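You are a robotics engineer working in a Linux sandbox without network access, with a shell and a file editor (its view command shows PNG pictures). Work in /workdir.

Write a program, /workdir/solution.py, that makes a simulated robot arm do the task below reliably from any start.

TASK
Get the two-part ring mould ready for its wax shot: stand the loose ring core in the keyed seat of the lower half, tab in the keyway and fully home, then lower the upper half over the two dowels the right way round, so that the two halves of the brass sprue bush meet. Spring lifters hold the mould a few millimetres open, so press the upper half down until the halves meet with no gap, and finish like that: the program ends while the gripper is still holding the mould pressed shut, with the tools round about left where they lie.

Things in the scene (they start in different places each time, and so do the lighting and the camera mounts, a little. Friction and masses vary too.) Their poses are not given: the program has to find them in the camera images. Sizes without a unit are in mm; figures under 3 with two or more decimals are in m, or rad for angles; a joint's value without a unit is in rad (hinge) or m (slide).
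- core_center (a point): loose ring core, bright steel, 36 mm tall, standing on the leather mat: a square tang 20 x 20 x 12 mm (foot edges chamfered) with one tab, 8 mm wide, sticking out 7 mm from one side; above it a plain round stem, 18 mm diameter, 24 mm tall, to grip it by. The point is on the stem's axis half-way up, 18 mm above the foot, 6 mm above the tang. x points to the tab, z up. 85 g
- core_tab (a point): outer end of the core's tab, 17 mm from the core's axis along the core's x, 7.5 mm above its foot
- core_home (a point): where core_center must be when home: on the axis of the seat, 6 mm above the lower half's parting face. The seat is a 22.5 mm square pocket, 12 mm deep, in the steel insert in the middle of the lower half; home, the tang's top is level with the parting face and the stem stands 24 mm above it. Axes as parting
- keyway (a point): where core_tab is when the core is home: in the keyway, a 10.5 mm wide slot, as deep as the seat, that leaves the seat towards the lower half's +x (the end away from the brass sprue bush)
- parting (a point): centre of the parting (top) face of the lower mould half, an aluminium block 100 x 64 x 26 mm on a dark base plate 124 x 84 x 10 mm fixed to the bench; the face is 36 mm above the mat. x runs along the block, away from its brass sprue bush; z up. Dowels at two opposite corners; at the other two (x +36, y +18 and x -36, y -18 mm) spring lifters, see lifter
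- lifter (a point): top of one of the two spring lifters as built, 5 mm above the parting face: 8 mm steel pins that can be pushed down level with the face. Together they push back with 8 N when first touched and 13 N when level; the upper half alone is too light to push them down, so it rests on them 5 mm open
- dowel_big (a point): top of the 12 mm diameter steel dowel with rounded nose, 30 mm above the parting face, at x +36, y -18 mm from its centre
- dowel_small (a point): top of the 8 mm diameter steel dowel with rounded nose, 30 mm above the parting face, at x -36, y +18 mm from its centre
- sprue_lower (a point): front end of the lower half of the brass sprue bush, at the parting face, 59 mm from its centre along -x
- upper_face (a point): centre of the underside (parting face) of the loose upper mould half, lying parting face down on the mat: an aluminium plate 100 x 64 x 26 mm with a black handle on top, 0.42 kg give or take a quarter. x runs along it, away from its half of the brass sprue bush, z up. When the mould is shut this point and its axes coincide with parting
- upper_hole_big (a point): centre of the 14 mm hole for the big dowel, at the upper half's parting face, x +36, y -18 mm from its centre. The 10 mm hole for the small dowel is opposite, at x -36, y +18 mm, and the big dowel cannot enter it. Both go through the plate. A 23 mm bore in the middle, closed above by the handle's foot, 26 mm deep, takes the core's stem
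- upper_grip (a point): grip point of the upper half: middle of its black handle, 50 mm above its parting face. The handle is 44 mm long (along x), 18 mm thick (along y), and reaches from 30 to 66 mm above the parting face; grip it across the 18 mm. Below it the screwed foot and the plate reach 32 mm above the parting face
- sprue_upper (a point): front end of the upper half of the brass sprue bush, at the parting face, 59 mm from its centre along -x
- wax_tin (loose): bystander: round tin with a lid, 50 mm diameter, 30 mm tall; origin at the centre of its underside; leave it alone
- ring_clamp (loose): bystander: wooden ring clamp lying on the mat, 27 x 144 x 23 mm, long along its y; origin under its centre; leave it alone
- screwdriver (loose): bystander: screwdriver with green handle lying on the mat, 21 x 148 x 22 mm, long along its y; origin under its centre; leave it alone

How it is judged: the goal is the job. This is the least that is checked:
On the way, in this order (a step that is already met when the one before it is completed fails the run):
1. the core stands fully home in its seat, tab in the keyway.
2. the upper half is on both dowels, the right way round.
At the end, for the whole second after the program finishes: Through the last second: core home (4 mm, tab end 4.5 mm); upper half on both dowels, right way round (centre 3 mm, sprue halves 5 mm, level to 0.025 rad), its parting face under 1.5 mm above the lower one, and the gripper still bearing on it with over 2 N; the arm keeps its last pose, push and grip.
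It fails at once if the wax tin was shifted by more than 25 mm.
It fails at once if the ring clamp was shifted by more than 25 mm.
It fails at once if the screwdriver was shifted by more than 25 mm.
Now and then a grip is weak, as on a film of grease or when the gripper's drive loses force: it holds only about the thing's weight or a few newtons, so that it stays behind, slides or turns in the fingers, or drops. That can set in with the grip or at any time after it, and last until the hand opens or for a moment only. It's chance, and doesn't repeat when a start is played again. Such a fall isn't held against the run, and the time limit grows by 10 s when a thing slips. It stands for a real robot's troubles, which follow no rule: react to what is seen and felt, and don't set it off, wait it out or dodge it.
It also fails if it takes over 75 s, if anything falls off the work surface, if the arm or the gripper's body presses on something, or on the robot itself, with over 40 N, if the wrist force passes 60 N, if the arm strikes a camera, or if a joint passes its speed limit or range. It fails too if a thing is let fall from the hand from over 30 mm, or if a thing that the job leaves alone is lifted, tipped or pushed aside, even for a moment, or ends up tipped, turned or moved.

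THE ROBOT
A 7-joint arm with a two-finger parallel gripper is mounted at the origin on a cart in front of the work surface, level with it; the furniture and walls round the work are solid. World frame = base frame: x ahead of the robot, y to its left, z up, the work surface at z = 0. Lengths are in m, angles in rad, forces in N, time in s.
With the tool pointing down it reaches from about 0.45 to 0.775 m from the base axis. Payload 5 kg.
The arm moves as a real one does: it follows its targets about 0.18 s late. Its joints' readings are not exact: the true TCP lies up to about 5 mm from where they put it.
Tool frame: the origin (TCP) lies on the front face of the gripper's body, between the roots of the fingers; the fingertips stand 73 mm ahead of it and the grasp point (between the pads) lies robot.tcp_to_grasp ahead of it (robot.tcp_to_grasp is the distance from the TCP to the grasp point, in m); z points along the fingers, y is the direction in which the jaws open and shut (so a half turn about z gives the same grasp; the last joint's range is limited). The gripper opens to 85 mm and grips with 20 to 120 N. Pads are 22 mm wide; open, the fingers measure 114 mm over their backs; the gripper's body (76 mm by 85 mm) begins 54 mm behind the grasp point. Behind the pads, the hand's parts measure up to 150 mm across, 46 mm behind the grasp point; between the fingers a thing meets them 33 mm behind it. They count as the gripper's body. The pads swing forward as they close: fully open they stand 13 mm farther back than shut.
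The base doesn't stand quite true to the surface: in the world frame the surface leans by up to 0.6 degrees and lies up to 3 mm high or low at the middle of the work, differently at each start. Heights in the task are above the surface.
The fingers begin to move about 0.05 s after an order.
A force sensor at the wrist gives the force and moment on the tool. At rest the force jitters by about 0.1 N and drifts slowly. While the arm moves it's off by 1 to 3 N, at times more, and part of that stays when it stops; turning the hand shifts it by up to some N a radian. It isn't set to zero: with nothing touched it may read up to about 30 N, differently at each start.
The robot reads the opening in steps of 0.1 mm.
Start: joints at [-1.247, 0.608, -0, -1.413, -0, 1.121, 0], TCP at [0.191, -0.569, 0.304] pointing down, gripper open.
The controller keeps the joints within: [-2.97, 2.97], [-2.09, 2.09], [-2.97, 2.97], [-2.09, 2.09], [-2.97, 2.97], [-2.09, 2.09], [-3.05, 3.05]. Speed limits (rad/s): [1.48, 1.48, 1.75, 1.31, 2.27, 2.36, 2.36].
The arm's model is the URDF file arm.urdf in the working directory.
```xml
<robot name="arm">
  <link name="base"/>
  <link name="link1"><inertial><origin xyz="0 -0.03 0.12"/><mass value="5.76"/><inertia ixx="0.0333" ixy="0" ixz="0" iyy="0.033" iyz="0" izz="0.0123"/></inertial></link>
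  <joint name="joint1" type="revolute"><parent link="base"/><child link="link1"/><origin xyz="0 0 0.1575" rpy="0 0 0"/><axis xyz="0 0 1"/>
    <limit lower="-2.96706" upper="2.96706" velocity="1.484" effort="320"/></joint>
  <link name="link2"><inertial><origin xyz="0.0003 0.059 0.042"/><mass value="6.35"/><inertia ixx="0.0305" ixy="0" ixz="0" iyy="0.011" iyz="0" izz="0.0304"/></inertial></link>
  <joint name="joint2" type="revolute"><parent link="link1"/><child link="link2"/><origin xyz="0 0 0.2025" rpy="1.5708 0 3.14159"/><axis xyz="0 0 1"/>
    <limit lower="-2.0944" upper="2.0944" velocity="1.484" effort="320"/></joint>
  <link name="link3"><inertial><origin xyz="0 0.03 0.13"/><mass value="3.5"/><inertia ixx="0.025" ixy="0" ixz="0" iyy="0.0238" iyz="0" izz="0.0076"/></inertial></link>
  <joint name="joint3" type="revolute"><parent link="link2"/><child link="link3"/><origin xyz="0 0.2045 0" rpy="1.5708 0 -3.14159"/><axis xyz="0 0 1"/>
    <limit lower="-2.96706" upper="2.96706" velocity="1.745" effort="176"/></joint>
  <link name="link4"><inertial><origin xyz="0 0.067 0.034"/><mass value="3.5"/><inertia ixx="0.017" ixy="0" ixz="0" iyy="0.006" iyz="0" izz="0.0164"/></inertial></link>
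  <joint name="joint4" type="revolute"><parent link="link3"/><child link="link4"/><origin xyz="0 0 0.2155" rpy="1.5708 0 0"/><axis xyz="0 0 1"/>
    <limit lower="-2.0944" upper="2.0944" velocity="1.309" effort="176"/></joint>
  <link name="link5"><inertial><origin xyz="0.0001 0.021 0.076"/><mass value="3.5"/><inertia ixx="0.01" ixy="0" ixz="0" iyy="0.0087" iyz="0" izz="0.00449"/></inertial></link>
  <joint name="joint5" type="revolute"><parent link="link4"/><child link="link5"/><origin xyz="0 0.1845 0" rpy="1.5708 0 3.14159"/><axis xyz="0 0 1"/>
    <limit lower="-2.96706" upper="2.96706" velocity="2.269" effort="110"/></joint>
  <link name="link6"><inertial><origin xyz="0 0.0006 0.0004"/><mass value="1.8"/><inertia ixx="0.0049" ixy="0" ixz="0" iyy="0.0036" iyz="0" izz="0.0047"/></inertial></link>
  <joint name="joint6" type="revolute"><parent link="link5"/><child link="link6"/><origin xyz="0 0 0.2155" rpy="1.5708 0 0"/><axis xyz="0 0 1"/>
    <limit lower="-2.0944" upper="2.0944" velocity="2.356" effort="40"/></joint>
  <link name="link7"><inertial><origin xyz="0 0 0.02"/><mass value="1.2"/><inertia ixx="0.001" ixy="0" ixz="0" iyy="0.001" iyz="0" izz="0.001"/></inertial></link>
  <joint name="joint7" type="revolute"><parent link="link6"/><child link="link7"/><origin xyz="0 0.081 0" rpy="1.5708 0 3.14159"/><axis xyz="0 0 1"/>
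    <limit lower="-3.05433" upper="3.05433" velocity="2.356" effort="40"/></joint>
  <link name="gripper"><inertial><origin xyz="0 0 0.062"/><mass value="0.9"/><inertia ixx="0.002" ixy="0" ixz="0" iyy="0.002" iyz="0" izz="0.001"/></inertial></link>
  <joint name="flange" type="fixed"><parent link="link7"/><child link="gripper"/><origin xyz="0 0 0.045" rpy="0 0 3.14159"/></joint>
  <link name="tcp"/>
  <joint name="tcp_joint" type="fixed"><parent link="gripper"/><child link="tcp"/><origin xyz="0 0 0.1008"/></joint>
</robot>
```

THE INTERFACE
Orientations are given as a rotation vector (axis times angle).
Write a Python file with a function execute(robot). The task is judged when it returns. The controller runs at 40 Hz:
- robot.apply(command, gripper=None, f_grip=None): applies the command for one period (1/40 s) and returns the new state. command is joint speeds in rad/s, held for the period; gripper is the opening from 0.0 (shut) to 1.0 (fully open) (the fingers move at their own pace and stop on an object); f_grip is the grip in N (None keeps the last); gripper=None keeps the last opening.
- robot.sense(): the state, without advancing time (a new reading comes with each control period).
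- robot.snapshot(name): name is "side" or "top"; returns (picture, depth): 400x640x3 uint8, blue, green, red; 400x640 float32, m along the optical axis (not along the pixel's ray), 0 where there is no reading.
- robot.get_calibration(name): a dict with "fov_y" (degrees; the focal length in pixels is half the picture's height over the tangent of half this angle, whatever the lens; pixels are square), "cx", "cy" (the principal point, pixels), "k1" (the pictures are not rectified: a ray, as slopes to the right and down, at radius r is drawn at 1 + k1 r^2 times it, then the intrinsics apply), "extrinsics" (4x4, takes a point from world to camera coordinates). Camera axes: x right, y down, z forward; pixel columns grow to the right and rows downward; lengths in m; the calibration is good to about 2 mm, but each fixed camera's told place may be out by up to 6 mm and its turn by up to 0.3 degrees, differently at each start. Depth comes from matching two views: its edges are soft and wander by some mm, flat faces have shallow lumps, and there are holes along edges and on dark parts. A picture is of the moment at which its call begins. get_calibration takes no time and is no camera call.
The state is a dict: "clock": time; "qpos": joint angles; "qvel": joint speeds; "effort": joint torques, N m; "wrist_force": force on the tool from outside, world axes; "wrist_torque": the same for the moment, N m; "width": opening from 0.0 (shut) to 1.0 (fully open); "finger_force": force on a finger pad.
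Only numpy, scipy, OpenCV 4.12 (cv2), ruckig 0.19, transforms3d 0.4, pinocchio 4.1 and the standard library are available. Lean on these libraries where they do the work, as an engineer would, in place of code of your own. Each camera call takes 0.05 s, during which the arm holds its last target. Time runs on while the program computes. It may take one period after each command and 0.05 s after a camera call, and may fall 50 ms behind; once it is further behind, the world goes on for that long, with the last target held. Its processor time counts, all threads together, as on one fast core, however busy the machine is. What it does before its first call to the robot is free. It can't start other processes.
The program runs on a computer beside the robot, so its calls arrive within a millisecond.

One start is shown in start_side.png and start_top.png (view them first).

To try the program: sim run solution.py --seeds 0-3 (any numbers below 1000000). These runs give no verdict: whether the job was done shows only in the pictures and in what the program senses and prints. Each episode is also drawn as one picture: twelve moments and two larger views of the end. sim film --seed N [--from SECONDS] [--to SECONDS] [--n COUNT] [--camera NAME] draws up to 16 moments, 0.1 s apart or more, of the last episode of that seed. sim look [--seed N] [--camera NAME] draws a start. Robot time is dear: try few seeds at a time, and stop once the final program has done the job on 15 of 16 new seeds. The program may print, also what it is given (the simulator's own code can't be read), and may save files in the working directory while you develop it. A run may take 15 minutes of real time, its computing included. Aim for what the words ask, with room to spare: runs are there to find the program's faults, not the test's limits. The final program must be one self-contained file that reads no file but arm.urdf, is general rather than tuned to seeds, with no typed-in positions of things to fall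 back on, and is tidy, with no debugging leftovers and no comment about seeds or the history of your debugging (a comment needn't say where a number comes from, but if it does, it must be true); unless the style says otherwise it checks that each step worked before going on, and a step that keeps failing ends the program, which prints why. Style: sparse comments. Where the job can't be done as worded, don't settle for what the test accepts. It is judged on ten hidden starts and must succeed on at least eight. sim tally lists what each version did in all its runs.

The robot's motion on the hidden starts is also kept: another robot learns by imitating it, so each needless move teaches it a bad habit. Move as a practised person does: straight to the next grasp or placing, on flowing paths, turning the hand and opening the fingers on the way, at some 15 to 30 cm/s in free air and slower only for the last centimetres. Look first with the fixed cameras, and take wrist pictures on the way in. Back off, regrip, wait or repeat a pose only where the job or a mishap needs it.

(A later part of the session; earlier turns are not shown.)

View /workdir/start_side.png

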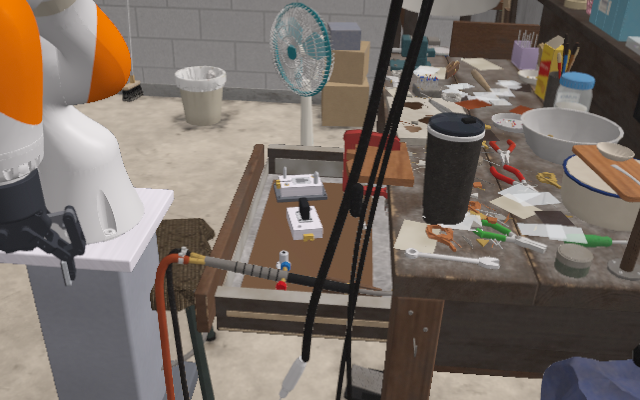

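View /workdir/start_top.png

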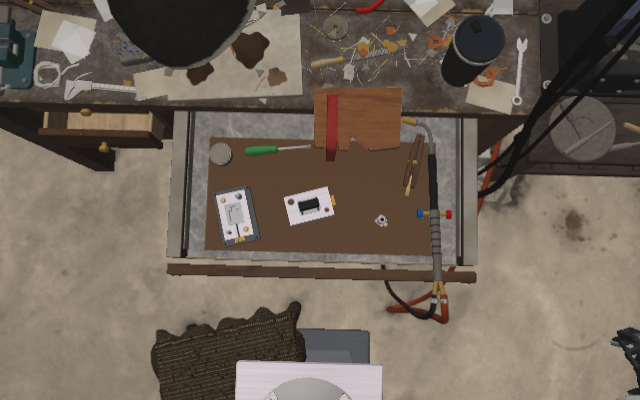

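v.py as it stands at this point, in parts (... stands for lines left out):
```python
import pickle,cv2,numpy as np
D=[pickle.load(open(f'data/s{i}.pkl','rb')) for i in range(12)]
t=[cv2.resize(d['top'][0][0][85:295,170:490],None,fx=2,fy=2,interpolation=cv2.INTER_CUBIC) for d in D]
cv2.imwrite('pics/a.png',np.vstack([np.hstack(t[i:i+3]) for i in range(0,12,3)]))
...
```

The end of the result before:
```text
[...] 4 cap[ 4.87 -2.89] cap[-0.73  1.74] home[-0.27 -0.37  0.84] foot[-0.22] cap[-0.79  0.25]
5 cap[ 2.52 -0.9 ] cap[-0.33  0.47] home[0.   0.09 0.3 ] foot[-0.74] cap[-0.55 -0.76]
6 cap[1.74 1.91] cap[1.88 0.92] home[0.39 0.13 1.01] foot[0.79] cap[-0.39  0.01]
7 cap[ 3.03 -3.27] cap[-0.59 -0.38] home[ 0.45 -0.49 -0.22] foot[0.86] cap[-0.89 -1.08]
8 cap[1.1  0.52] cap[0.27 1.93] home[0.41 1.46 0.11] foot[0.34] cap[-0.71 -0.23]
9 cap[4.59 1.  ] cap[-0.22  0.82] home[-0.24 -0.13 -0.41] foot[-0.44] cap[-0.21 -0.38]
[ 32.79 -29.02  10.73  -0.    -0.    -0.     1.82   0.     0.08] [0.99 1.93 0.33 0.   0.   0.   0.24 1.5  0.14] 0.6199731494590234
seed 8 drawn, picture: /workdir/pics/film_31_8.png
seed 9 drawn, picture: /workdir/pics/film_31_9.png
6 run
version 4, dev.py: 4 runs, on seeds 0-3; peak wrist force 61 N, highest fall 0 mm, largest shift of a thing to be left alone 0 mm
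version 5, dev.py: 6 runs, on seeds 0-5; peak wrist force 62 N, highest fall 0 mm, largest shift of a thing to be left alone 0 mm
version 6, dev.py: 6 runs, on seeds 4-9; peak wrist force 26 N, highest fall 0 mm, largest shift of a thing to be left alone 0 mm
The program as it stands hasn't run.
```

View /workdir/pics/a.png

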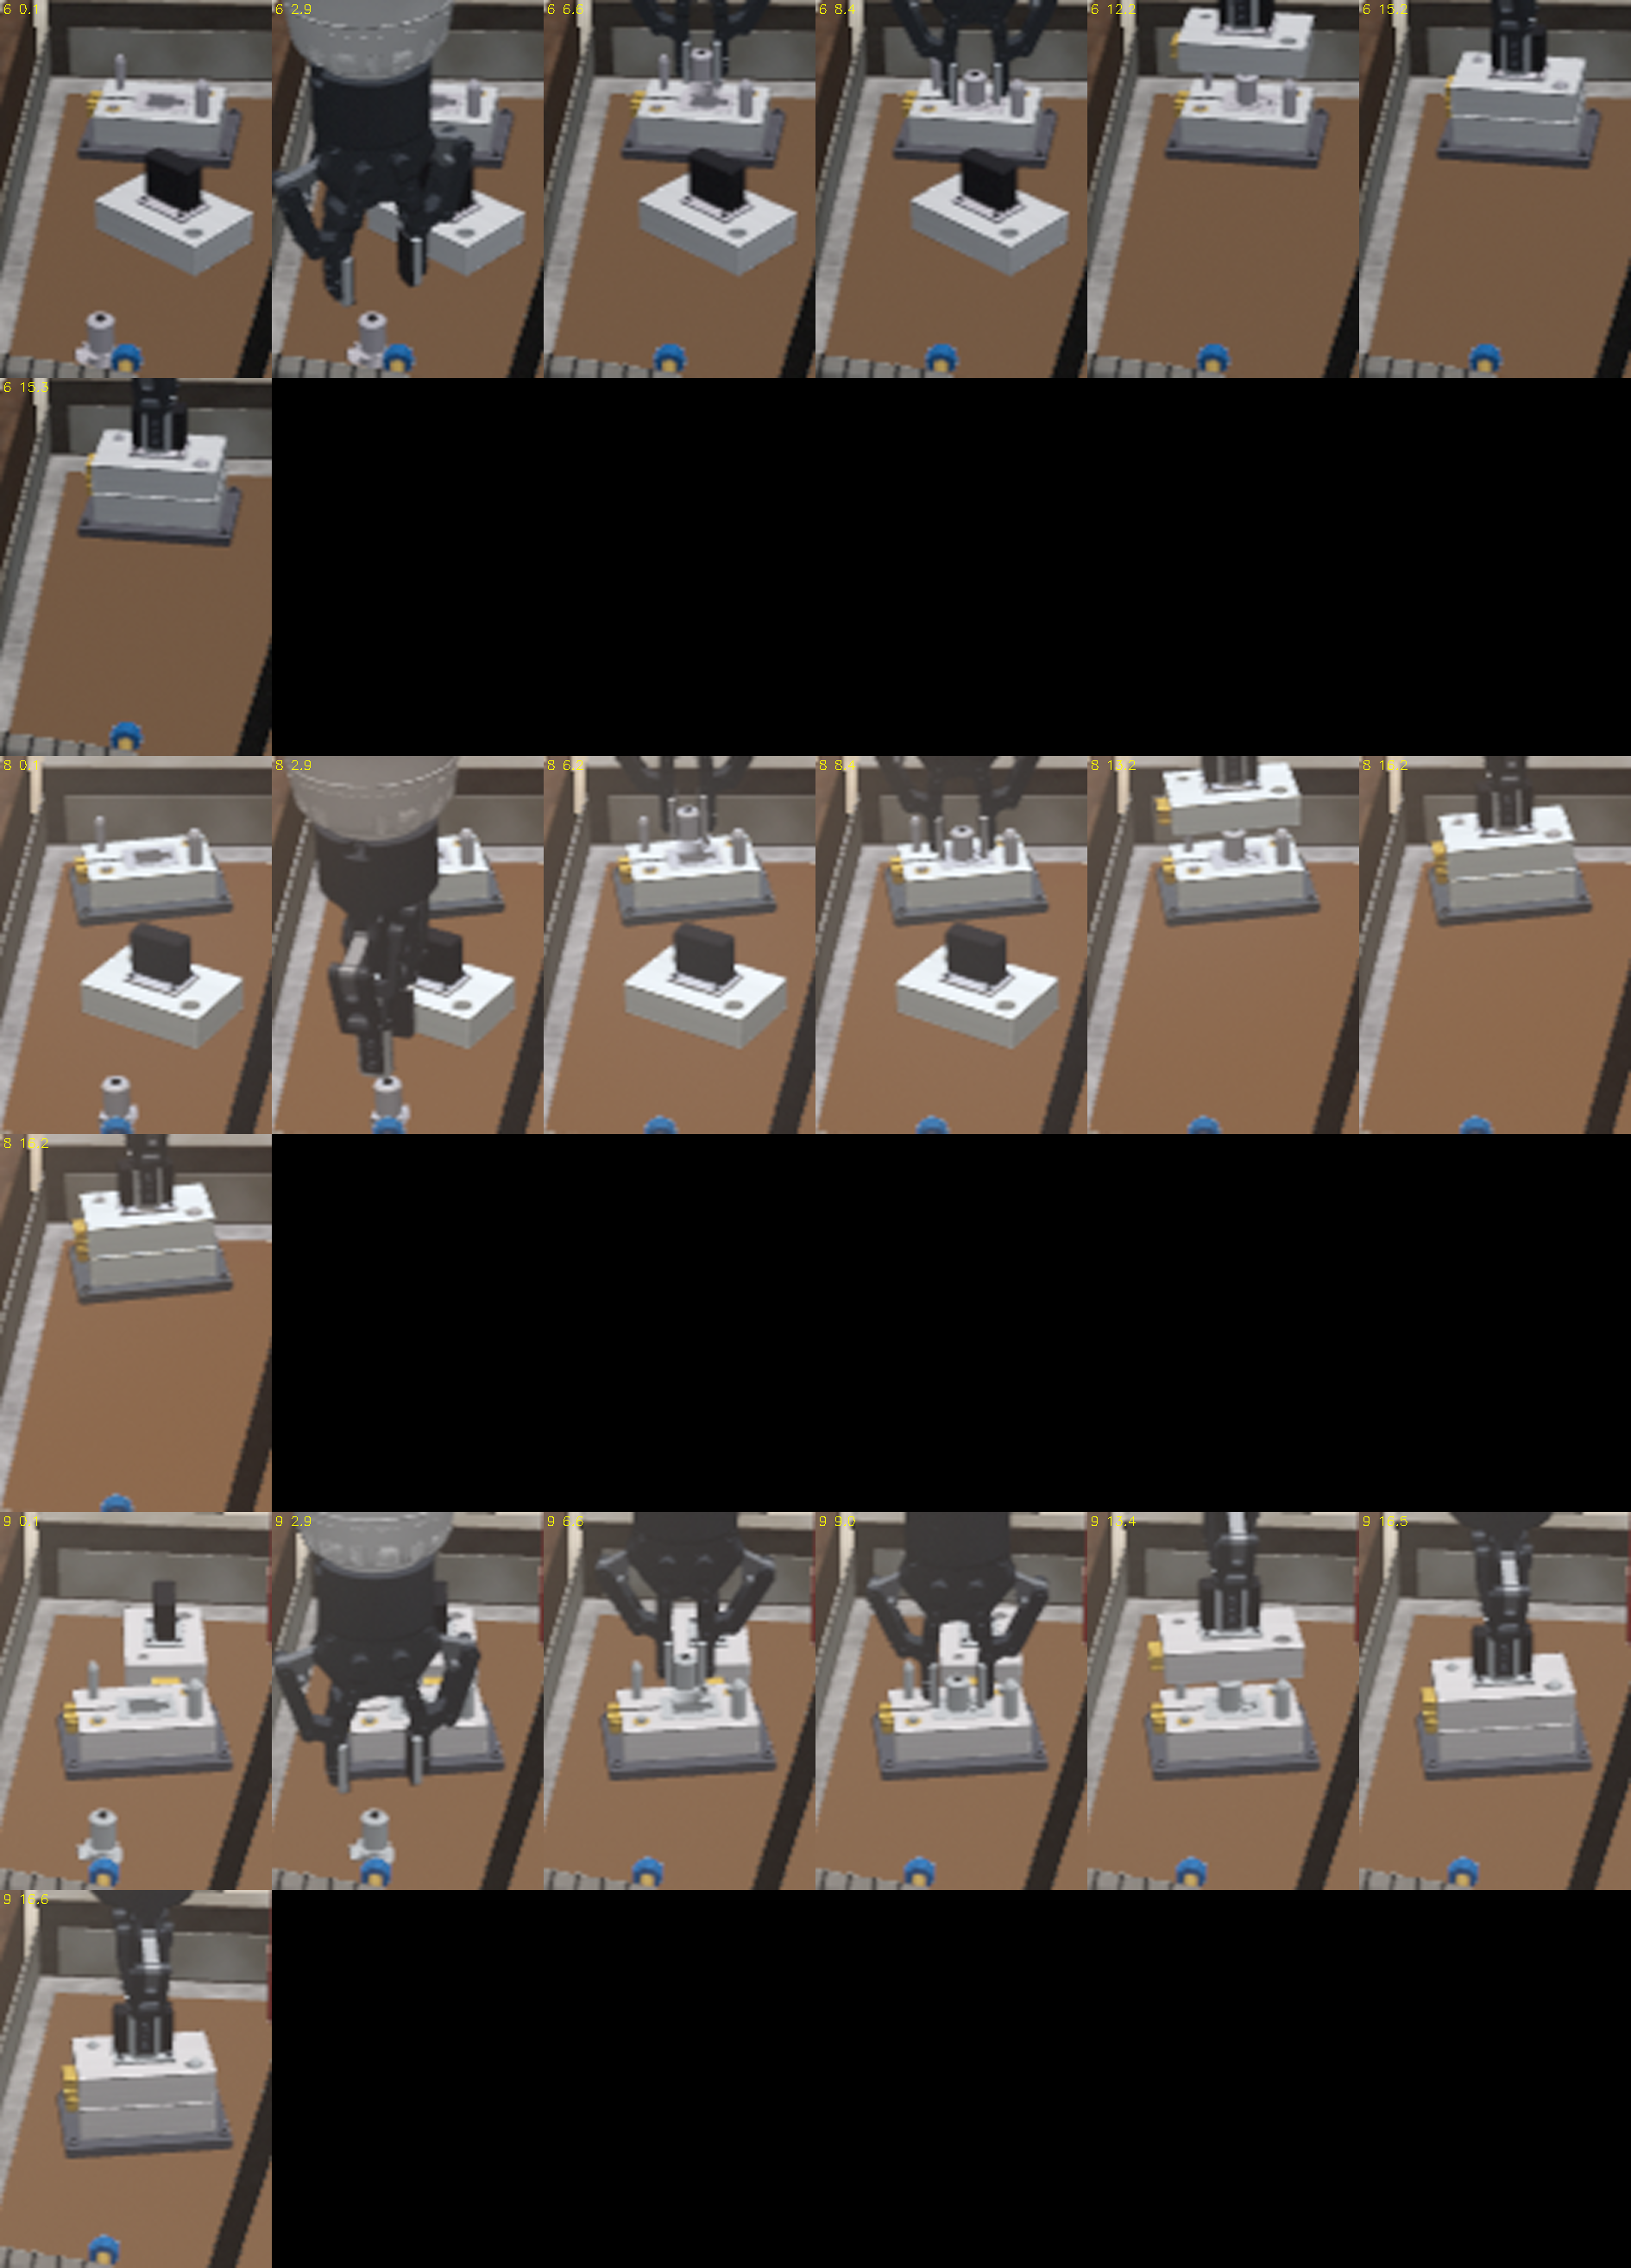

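```bash
cd /workdir; python3 - <<'E'
from ed import *
e=Ed()
e.r("[32.6, -29.7, 10.7]","[32.8, -29.0, 10.7]");e.r('"upper": 32.3 * MM}','"upper": 32.7 * MM}')
e.between("class Overview","def rough_shift",'''class Overview:
    """The mat and what stands on it, from above."""

    def __init__(self, camera, picture, depth, region=None):
        self.camera, self.picture = camera, picture
        grid = np.mgrid[:400:4, :640:4].transpose(1, 2, 0)[..., ::-1] + 1.5
        rays = cv2.resize(camera.rays(grid).astype(np.float32), (640, 400))
        depth = cv2.medianBlur(depth, 3)
        self.cloud = cloud = rays * depth[..., None] + camera.eye.astype(np.float32)
        blue, green, red = cv2.split(picture.astype(np.float32) + 1)
        self.warmth = (red - blue) / (red + blue)
        level = (depth > 0) & (np.abs(cloud[..., 2]) < 0.035)
        leather = np.uint8(level & (self.warmth > 0.09) & (red > 1.08 * green))
        if region is None:
            mat = max(blobs(cv2.erode(leather, None)), key=len, default=())
            if len(mat) < 3000:
                raise Failure("the mat is not in view")
            region = cv2.fillConvexPoly(np.zeros_like(leather), cv2.convexHull(mat.astype(np.int32)), 1)
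        self.region = region
        v, u = np.argwhere(cv2.erode(leather & region, np.ones((9, 9))))[::7].T
        points = cloud[v, u].astype(float)
        x, y, z = points[np.abs(points[:, 2] - np.median(points[:, 2])) < 7 * MM].T
        self.plane = np.linalg.lstsq(np.c_[x, y, np.ones_like(x)], z, rcond=None)[0]
        self.height = np.where(depth > 0, cloud @ np.float32([*-self.plane[:2], 1]) - self.plane[2], np.nan)
        raised = (self.height > 0.016) & (self.height < 0.12)
        metal_warmth = np.median(self.warmth[raised & (region > 0)])
        self.grey = self.warmth < 0.6 * np.median(self.warmth[v, u]) + 0.4 * np.clip(metal_warmth, -0.1, 0.1)
        self.raised = raised & self.grey

    def half(self, name):
        """Pose of a mould half that lies level, or None."""
        shape = SHAPES[name]
        for px in blobs(self.raised):
            u, v = px.T
            if self.region[v, u].mean() < 0.5:
                continue
            top = np.median(self.height[v, u])
            xy = self.camera.at_height(px, top)[:, :2].astype(np.float32)
            centre, size, angle = cv2.minAreaRect(xy)
            if not (0.085 < max(size) < 0.14 and 0.05 < min(size) < 0.1):
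                continue
            light = self.picture[v, u, 1]
            bright = 0.5 * np.percentile(light, 75)
            column, row = self.camera.project(np.r_[centre, top]).astype(int)
            has_handle = np.percentile(self.picture[row - 4:row + 5, column - 4:column + 5, 1], 25) < bright
            if has_handle != (name == "upper"):
                continue
            rest = REST[name]
            if has_handle:
                slope = np.linalg.lstsq(np.c_[xy, np.ones(len(xy))][light > bright], self.height[v, u][light > bright],
                                        rcond=None)[0][:2]
                if np.linalg.norm(slope) > 0.2:
                    continue
                rest = ON_LIFTERS if top > 0.05 else rest
            T = pose((*centre, rest), UP * (np.radians(angle) + (size[0] < size[1]) * np.pi / 2))
            match = Match(self.camera, self.picture, shape, T, margin=8)
            free = slides(*np.eye(3)[:2]) + turns(shape, UP)
            T = match.refine(T, free, (2.5, 1.2))
            T = min(T, T @ pose(turn=UP * np.pi), key=match.cost)
            return match.refine(T, free, (1, 0.6))
        return None

    def core(self, bare=None):
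        """Pose of the upright core on the mat or, given a picture of the bare lower half, on that; else None."""
        shape, found = SHAPES["core"], []
        rest = 0.0 if bare is None else REST["lower"]
        mask = self.grey
        if bare is not None:
            changed = np.uint8(cv2.absdiff(self.picture, bare).max(2) > 8)
            mask = self.raised & cv2.morphologyEx(changed, cv2.MORPH_CLOSE, np.ones((5, 5)))
        for px in blobs(mask):
            u, v = px.T
            if not 30 < len(px) < 220 or np.ptp(px, axis=0).max() > 24:
                continue
            if not self.region[v, u].any() or np.median(self.warmth[v, u]) < -0.2:
                continue
            x, y, _ = self.camera.at_height(px.mean(0), rest + 15 * MM)
            starts = [pose((x, y, rest), UP * a) @ pose((-1.5 * MM, 0, 0)) for a in np.arange(16) * np.pi / 8]
            match = Match(self.camera, self.picture, shape, starts[0], backdrop=bare, margin=6)
            free = slides(*np.eye(3)[:2]) + turns(shape, UP)
            for T in sorted(starts, key=match.cost)[:5]:
                T = match.refine(T, free, (1, 0.6, 0.6))
                cost = match.cost(T)
                if match.solved["dot"][0].sum() < 0.65 * match.solved["crown"][0].sum():
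                    found.append((cost, T))
        return min(found, key=lambda f: f[0])[1] if found else None

    def room_for_hand(self, H):
        """Whether the open hand fits at H."""
        high = self.height > max(H[2, 3], 20 * MM)
        x, y, z = np.abs(moved(np.linalg.inv(H), self.cloud[high])).T
        under_fingers = (x < 12 * MM) & (y > 22 * MM) & (y < 36 * MM)
        overhanging = (np.hypot(x, y) < 62 * MM) & (z > 0.1)
        return np.count_nonzero(under_fingers | overhanging) < 12


''')
e.r("TIP_HEIGHT = ","ON_LIFTERS = 41 * MM\nTIP_HEIGHT = ")
e.r('''        self.top_backdrop, depth, _ = self.arm.snapshot("top")''','''        picture, depth, _ = self.arm.snapshot("top")''')
e.r("overview = Overview(self.top, self.top_backdrop, depth)","self.first_view = overview = Overview(self.top, picture, depth)")
e.between("    def yaw_choices","    def pick(",'''    def yaw_choices(self, name, skew=0.0):
        """Hand yaws (at the grasp, at the mould) within the last joint's range."""
        part, lower = self.world.part(name), self.world.part("lower")
        # The core arrives with the jaws across the side camera's view, so that it shows between them.
        x, y, _ = lower[:3, 3] - self.side.eye
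        arrive = np.arctan2(y, x) + skew if name == "core" else yaw_of(lower)
        turn = wrap(yaw_of(lower) - yaw_of(part))
        bearings = [np.arctan2(T[1, 3], T[0, 3]) for T in (part, lower)]
        choices = [np.array([a - turn, a]) for a in arrive + np.pi * np.arange(-2, 3)]
        choices += [c + (2 * np.pi * np.sign(turn), 0) for c in choices]
        return [c for c in choices if np.abs(c - bearings).max() < 3.0]

    def choose_yaws(self, name, skew=0.0):
        def turning(start, choice):
            return abs(choice[0] - start) + 2 * abs(choice[1] - choice[0])

        def total(choice):
            later = [turning(choice[1], c) for c in self.yaw_choices("upper") if name == "core"]
            return 0.7 * turning(self.arm.goal[5], choice) + min(later, default=0)

        choices = self.yaw_choices(name, skew)
        if not choices:
            raise Failure(f"the wrist cannot turn the {name} part into place")
        return min(choices, key=total)

    def grasp_pose(self, name, yaw):
        part = self.world.part(name)
        return part @ pose(UP * TIP_HEIGHT[name], UP * (yaw - yaw_of(part)))

''')
e.r('''            part = world.part(name)
            return self.command_for(part @ pose(UP * TIP_HEIGHT[name], UP * (yaw - yaw_of(part))), yaw)''','''            return self.command_for(self.grasp_pose(name, yaw), yaw)''')
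e.r('''        low = arm.goal[2] < CARRY_HEIGHT
        arm.travel(grasp() + short + vertical(last), CARRY_HEIGHT, 20 * MM if low else 0, 0.012 if low else 0.07)
''','''        from_above = arm.goal[2] > 0.2
        arm.travel(grasp() + short + vertical(last), CARRY_HEIGHT + world.rest[name], 20 * MM, 0.07 if from_above else 0.012)
''')
e.r("3 * MM if name == \"upper\" else 0","2.5 * MM if name == \"upper\" else 0")
e.r("arm.touch_down(7 * MM, 7 * MM)","arm.touch_down(6 * MM, 7 * MM)")
e.r('''        arm.travel(goal, CARRY_HEIGHT + TIP_HEIGHT[name], (30 if name == "core" else 50) * MM)''','''        far = np.linalg.norm((goal - arm.goal)[:2]) > 12 * MM
        arm.travel(goal, far * (CARRY_HEIGHT + TIP_HEIGHT[name]), (30 if name == "core" else 50) * MM)''')
e.r('''    def seat_core(self, attempt):
        arm, world = self.arm, self.world
        grasp_yaw, yaw = self.choose_yaws("core")
        self.pick("core", grasp_yaw, look=True)''','''    def seat_core(self, grasp_yaw, yaw):
        arm, world = self.arm, self.world
        self.pick("core", grasp_yaw)''')
e.r("def pick(self, name, yaw, look):","def pick(self, name, yaw):")
e.r("(35 if look else 15)",'(35 if name == "core" else 15)')
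e.r('''        if look:
''','''        if name == "core":
''')
e.r('''            arm.add(grasp() + short - arm.goal)
        if name == "upper":''','''            arm.add(grasp() - arm.goal)
            arm.run(arm.end - 0.05)
        else:''')
e.r('''        else:
            arm.run(arm.end - 0.05)
        arm.fingers(0''','''        arm.fingers(0''')
e.between('''        aside, above = self.offset_seen(SHAPES["stem"]''','''        self.press()''','''        if not self.core_is_home():
            raise Mishap("it is not home")
        world.observe(lambda: (world.held(q) - self.home("core"))[:3, 3], (1 * MM, 1 * MM, 0.4 * MM), gate=3.5)

    def core_is_home(self):
        aside, above = self.offset_seen(SHAPES["stem"], self.home("core"), range(0, 14, 2))
        home = max(abs(aside), abs(above)) < 2.5 * MM
        if home:
            print(f"Core home: seen {above / MM:+.1f} mm from its height")
        return home

    def shut_mould(self, grasp_yaw, yaw):
        self.pick("upper", grasp_yaw)
        if self.world.rest["upper"] != ON_LIFTERS:
            self.carry("upper", yaw)
            self.insert("upper")
''')
e.r('''        return (seen - T)[:3, 3] @''','''        if match.cost(seen) > 0.9 * match.cost(T @ pose(UP * 0.2)):
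            return np.inf, np.inf
        return (seen - T)[:3, 3] @''')
e.r("the side camera sees the shape.","the side camera sees the shape; inf if it is absent.")
e.between("    def recover(","def give(",'''    def put_back(self, name):
        arm = self.arm
        slid = 0.03
        arm.add(vertical(max(self.home_command(name, arm.goal[5])[2] + HOVER[name] - arm.goal[2], 0)), speed=0.04)
        arm.run()
        arm.travel(self.picked_at + vertical(slid), CARRY_HEIGHT + TIP_HEIGHT[name] + slid / 2, 50 * MM)
        arm.run()
        arm.tare()
        arm.touch_down(12 * MM, slid + 2 * MM)

    def recover(self, name):
        """Lets go, clears the top camera's view and finds the part again. Returns the yaws for a new try, if needed."""
        arm, world = self.arm, self.world
        if arm.holding:
            self.put_back(name)
        arm.fingers(max(28 * MM, arm.width + 4 * MM))
        arm.run(arm.time + 0.2)
        bearing, yaw = np.arctan2(arm.goal[1], arm.goal[0]), arm.goal[5]
        for swing in (0.5, 0.8):
            x, y = LOOKOUT_RADIUS * np.cos(bearing - swing), LOOKOUT_RADIUS * np.sin(bearing - swing)
            arm.travel(np.array([x, y, LOOKOUT_HEIGHT, 0, 0, yaw - swing]), LOOKOUT_HEIGHT, 60 * MM)
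            arm.run()
            if name == "core" and self.core_is_home():
                return None
            view = Overview(self.top, *arm.snapshot("top")[:2], self.first_view.region)
            T = view.half(name) if name == "upper" else view.core()
            if T is None and name == "core":
                T = view.core(self.first_view.picture)
            if T is not None:
                break
        else:
            raise Failure(f"the {name} part has toppled, lies askew or is out of sight")
        world.rest[name] = min((0.0, REST["lower"], ON_LIFTERS), key=lambda z: abs(z - T[2, 3]))
        self.register(name, T)
        for skew in (0, 0.45, -0.45):
            yaws = self.choose_yaws(name, skew)
            if view.room_for_hand(self.grasp_pose(name, yaws[0])):
                return yaws
        raise Failure(f"there is no room for the hand where the {name} part now stands")

    def run(self):
        for name, step in (("core", self.seat_core), ("upper", self.shut_mould)):
            yaws, mishaps = self.choose_yaws(name), 0
            while yaws is not None:
                try:
                    step(*yaws)
                    break
                except Mishap as mishap:
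                    print(f"Trouble with the {name} part: {mishap}")
                    self.arm.halt()
                    mishaps += 1
                    if mishaps == ATTEMPTS:
                        raise Failure(f"the {name} part failed {ATTEMPTS} times") from mishap
                    yaws = self.recover(name)


''')
e.r("        q = arm.q\n\n        def in_hand","        q = arm.q\n\n        def in_hand")
e.r("        if not 13 * MM < arm.width < 20 * MM:\n","        if not 13 * MM < arm.width < 20 * MM:\n            arm.fingers(arm.width)\n")
e.r("        q = arm.q\n\n        def in_hand","        q, self.picked_at = arm.q, arm.goal\n\n        def in_hand")
e.r("        self.palette = {}\n","        self.palette, self.picked_at = {}, None\n")
e.r("ATTEMPTS = 4\n","LOOKOUT_RADIUS, LOOKOUT_HEIGHT = 0.47, 0.135  # the hand swings aside on this arc to clear the view\nATTEMPTS = 3\n")
e.save()
E
cat > fault.txt <<'E'

_ap=_R.apply
def _fa(s,c,g=None,f=None):
    k=int(abs(s.r.get_calibration('top')['extrinsics'][0][3])*1e9)%1000000
    fr=_sys._getframe(1);w=[]
    while fr: w.append(fr.f_code.co_name);fr=fr.f_back
    z=hand_at(s.r.sense()['qpos'])[2,3]*1e3
    s.fired=getattr(s,'fired',{})
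    for i,(step,phase,cond,n,wd) in enumerate(FAULTS.get(k,[])):
        if i not in s.fired and step in w and phase in w and cond(z): s.fired[i]=n;print('INJECT',step,phase,round(z),round(s.r.sense()['clock'],2))
        if s.fired.get(i,0)>0: s.fired[i]-=1;g=wd/85
    return _ap(s,c,g,f)
_R.apply=_fa
FAULTS={746051:[('seat_core','carry',lambda z:z>20,10,22),('shut_mould','carry',lambda z:z>36,12,22)],
 197937:[('seat_core','lower_in',lambda z:z<59,5,19.5),('shut_mould','lower_in',lambda z:z<96,8,20)],
 264951:[('seat_core','carry',lambda z:True,7,19.5),('shut_mould','carry',lambda z:True,7,19.5)]}
E
python3 - <<'E'
from solution import *
import pickle,time
for i in range(12):
    d=pickle.load(open(f'data/s{i}.pkl','rb'));o=Overview(Camera(d['top_cal']),*d['top'][0]);P=[o.half('lower'),o.half('upper'),o.core()]
    print(i,[(T[:3,3]*1e3).round(1).tolist()+[round(float(np.degrees(yaw_of(T))),1)] for T in P],o.room_for_hand(P[1]@pose(UP*.0327)),[o.room_for_hand(P[2]@pose(UP*.016,UP*a))*1 for a in (0,1,2)])
E
./go.sh 0-2 0 fault.txt; python3 pv.py 0 1 2
```

View /workdir/pics/a.png

```text
0 [[485.4, 159.0, 36.0, -19.7], [491.7, 22.0, 0.0, 52.4], [491.3, -110.7, 0.0, 115.8]] True [np.int64(1), np.int64(1), np.int64(1)]
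1 [[463.9, 12.0, 36.0, 17.9], [471.9, 185.7, 0.0, -20.9], [447.2, -106.2, 0.0, -54.4]] True [np.int64(1), np.int64(1), np.int64(1)]
2 [[471.0, 161.0, 36.0, -16.5], [484.3, 16.8, 0.0, -102.1], [481.4, -123.0, 0.0, -21.6]] True [np.int64(1), np.int64(1), np.int64(1)]
3 [[458.6, 0.2, 36.0, 3.3], [458.1, 152.0, 0.0, -77.8], [454.6, -138.6, 0.0, -21.7]] True [np.int64(1), np.int64(1), np.int64(1)]
4 [[489.6, 169.3, 36.0, -17.2], [475.5, 7.6, 0.0, -74.9], [467.6, -101.1, 0.0, -22.5]] True [np.int64(1), np.int64(1), np.int64(1)]
5 [[457.0, 3.6, 36.0, -9.0], [488.1, 174.1, 0.0, -104.4], [489.6, -118.7, 0.0, -22.7]] True [np.int64(1), np.int64(1), np.int64(1)]
6 [[476.0, 159.7, 36.0, -4.9], [494.6, 11.4, 0.0, -38.9], [455.8, -153.9, 0.0, -157.3]] True [np.int64(1), np.int64(1), np.int64(1)]
7 [[466.3, 19.3, 36.0, -10.8], [478.8, 176.2, 0.0, 73.8], [468.6, -139.5, 0.0, -77.9]] True [np.int64(1), np.int64(1), np.int64(1)]
8 [[468.2, 176.1, 36.0, 11.4], [489.7, 0.1, 0.0, -29.2], [469.3, -145.8, 0.0, -97.5]] True [np.int64(1), np.int64(1), np.int64(1)]
9 [[490.1, 23.9, 36.0, 11.0], [496.6, 160.6, 0.0, 95.3], [473.9, -126.9, 0.0, -156.8]] True [np.int64(1), np.int64(1), np.int64(1)]
10 [[494.3, 158.8, 36.0, -14.4], [476.1, -3.0, 0.0, 78.3], [488.5, -107.3, 0.0, 23.7]] True [np.int64(1), np.int64(1), np.int64(1)]
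11 [[451.7, 163.9, 36.0, -18.9], [452.8, 21.7, 0.0, -84.7], [467.2, -135.5, 0.0, 52.6]] True [np.int64(1), np.int64(1), np.int64(1)]
seed 0: ran (28.99 s, 0.22 s of it while the program computed)
  : {'wrist_N': 23.06, 'joint_speed': 0.84}
    INJECT seat_core carry 20 4.33
    Trouble with the core part: it slipped out of the fingers
    Core home: seen +0.1 mm from its height
    INJECT shut_mould carry 36 17.59
    Trouble with the upper part: it slipped out of the fingers
    Mould shut: gap seen -0.0 mm, pressed with 26 N
    grip events [(4.65, 'step', 19.6, 0), (4.67, 'step', 16.1, 0), (4.7, 'step', 12.5, 0), (4.72, 'step', 8.8, 0), (4.75, 'step', 5.1, 0), (4.78, 'step', 1.4, 0), (4.8, 'step', 0.3, 0), (4.83, 'step', 0.0, 0), (17.97, 'step', 19.6, 0), (17.99, 'step', 16.1, 0)]
seed 1: ran (24.55 s, 0.15 s of it while the program computed)
  : {'wrist_N': 32.74, 'joint_speed': 0.68}
    INJECT seat_core lower_in 59 6.1
    The core part is caught 14 mm above its place
     obs sight_held [ 0.05 -5.52] False
    The core part has slid in the fingers
    Core home: seen -0.1 mm from its height
    INJECT shut_mould lower_in 96 16.38
    The upper part is caught 22 mm above its place
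     obs sight_held [-0.43 -8.12  0.  ] False
    The upper part has slid in the fingers
    Mould shut: gap seen +0.0 mm, pressed with 26 N
    grip events [(6.3, 'step', 17.2, 7), (6.33, 'step', 15.4, 39), (6.45, 'step', 15.2, 39), (16.65, 'step', 17.6, 8), (16.68, 'step', 15.9, 81), (17.12, 'step', 16.3, 69), (17.15, 'step', 16.8, 49), (17.18, 'step', 16.9, 45), (18.93, 'step', 16.9, 41), (19.35, 'step', 15.8, 76)]
seed 2: ran (17.9 s, 0.15 s of it while the program computed)
  : {'wrist_N': 23.67, 'joint_speed': 0.54}
    INJECT seat_core carry 16 4.08
     obs sight_held [ 0.1  -2.17] False
    The core part has slid in the fingers
    Core home: seen +1.0 mm from its height
    INJECT shut_mould carry 33 11.07
     obs sight_held [ 0.14 -2.01  0.01] False
    The upper part has slid in the fingers
    Mould shut: gap seen +0.2 mm, pressed with 27 N
    grip events [(4.33, 'step', 17.2, 11), (4.35, 'step', 15.9, 41), (11.32, 'step', 17.3, 34), (11.35, 'step', 16.8, 79)]
3 run
```

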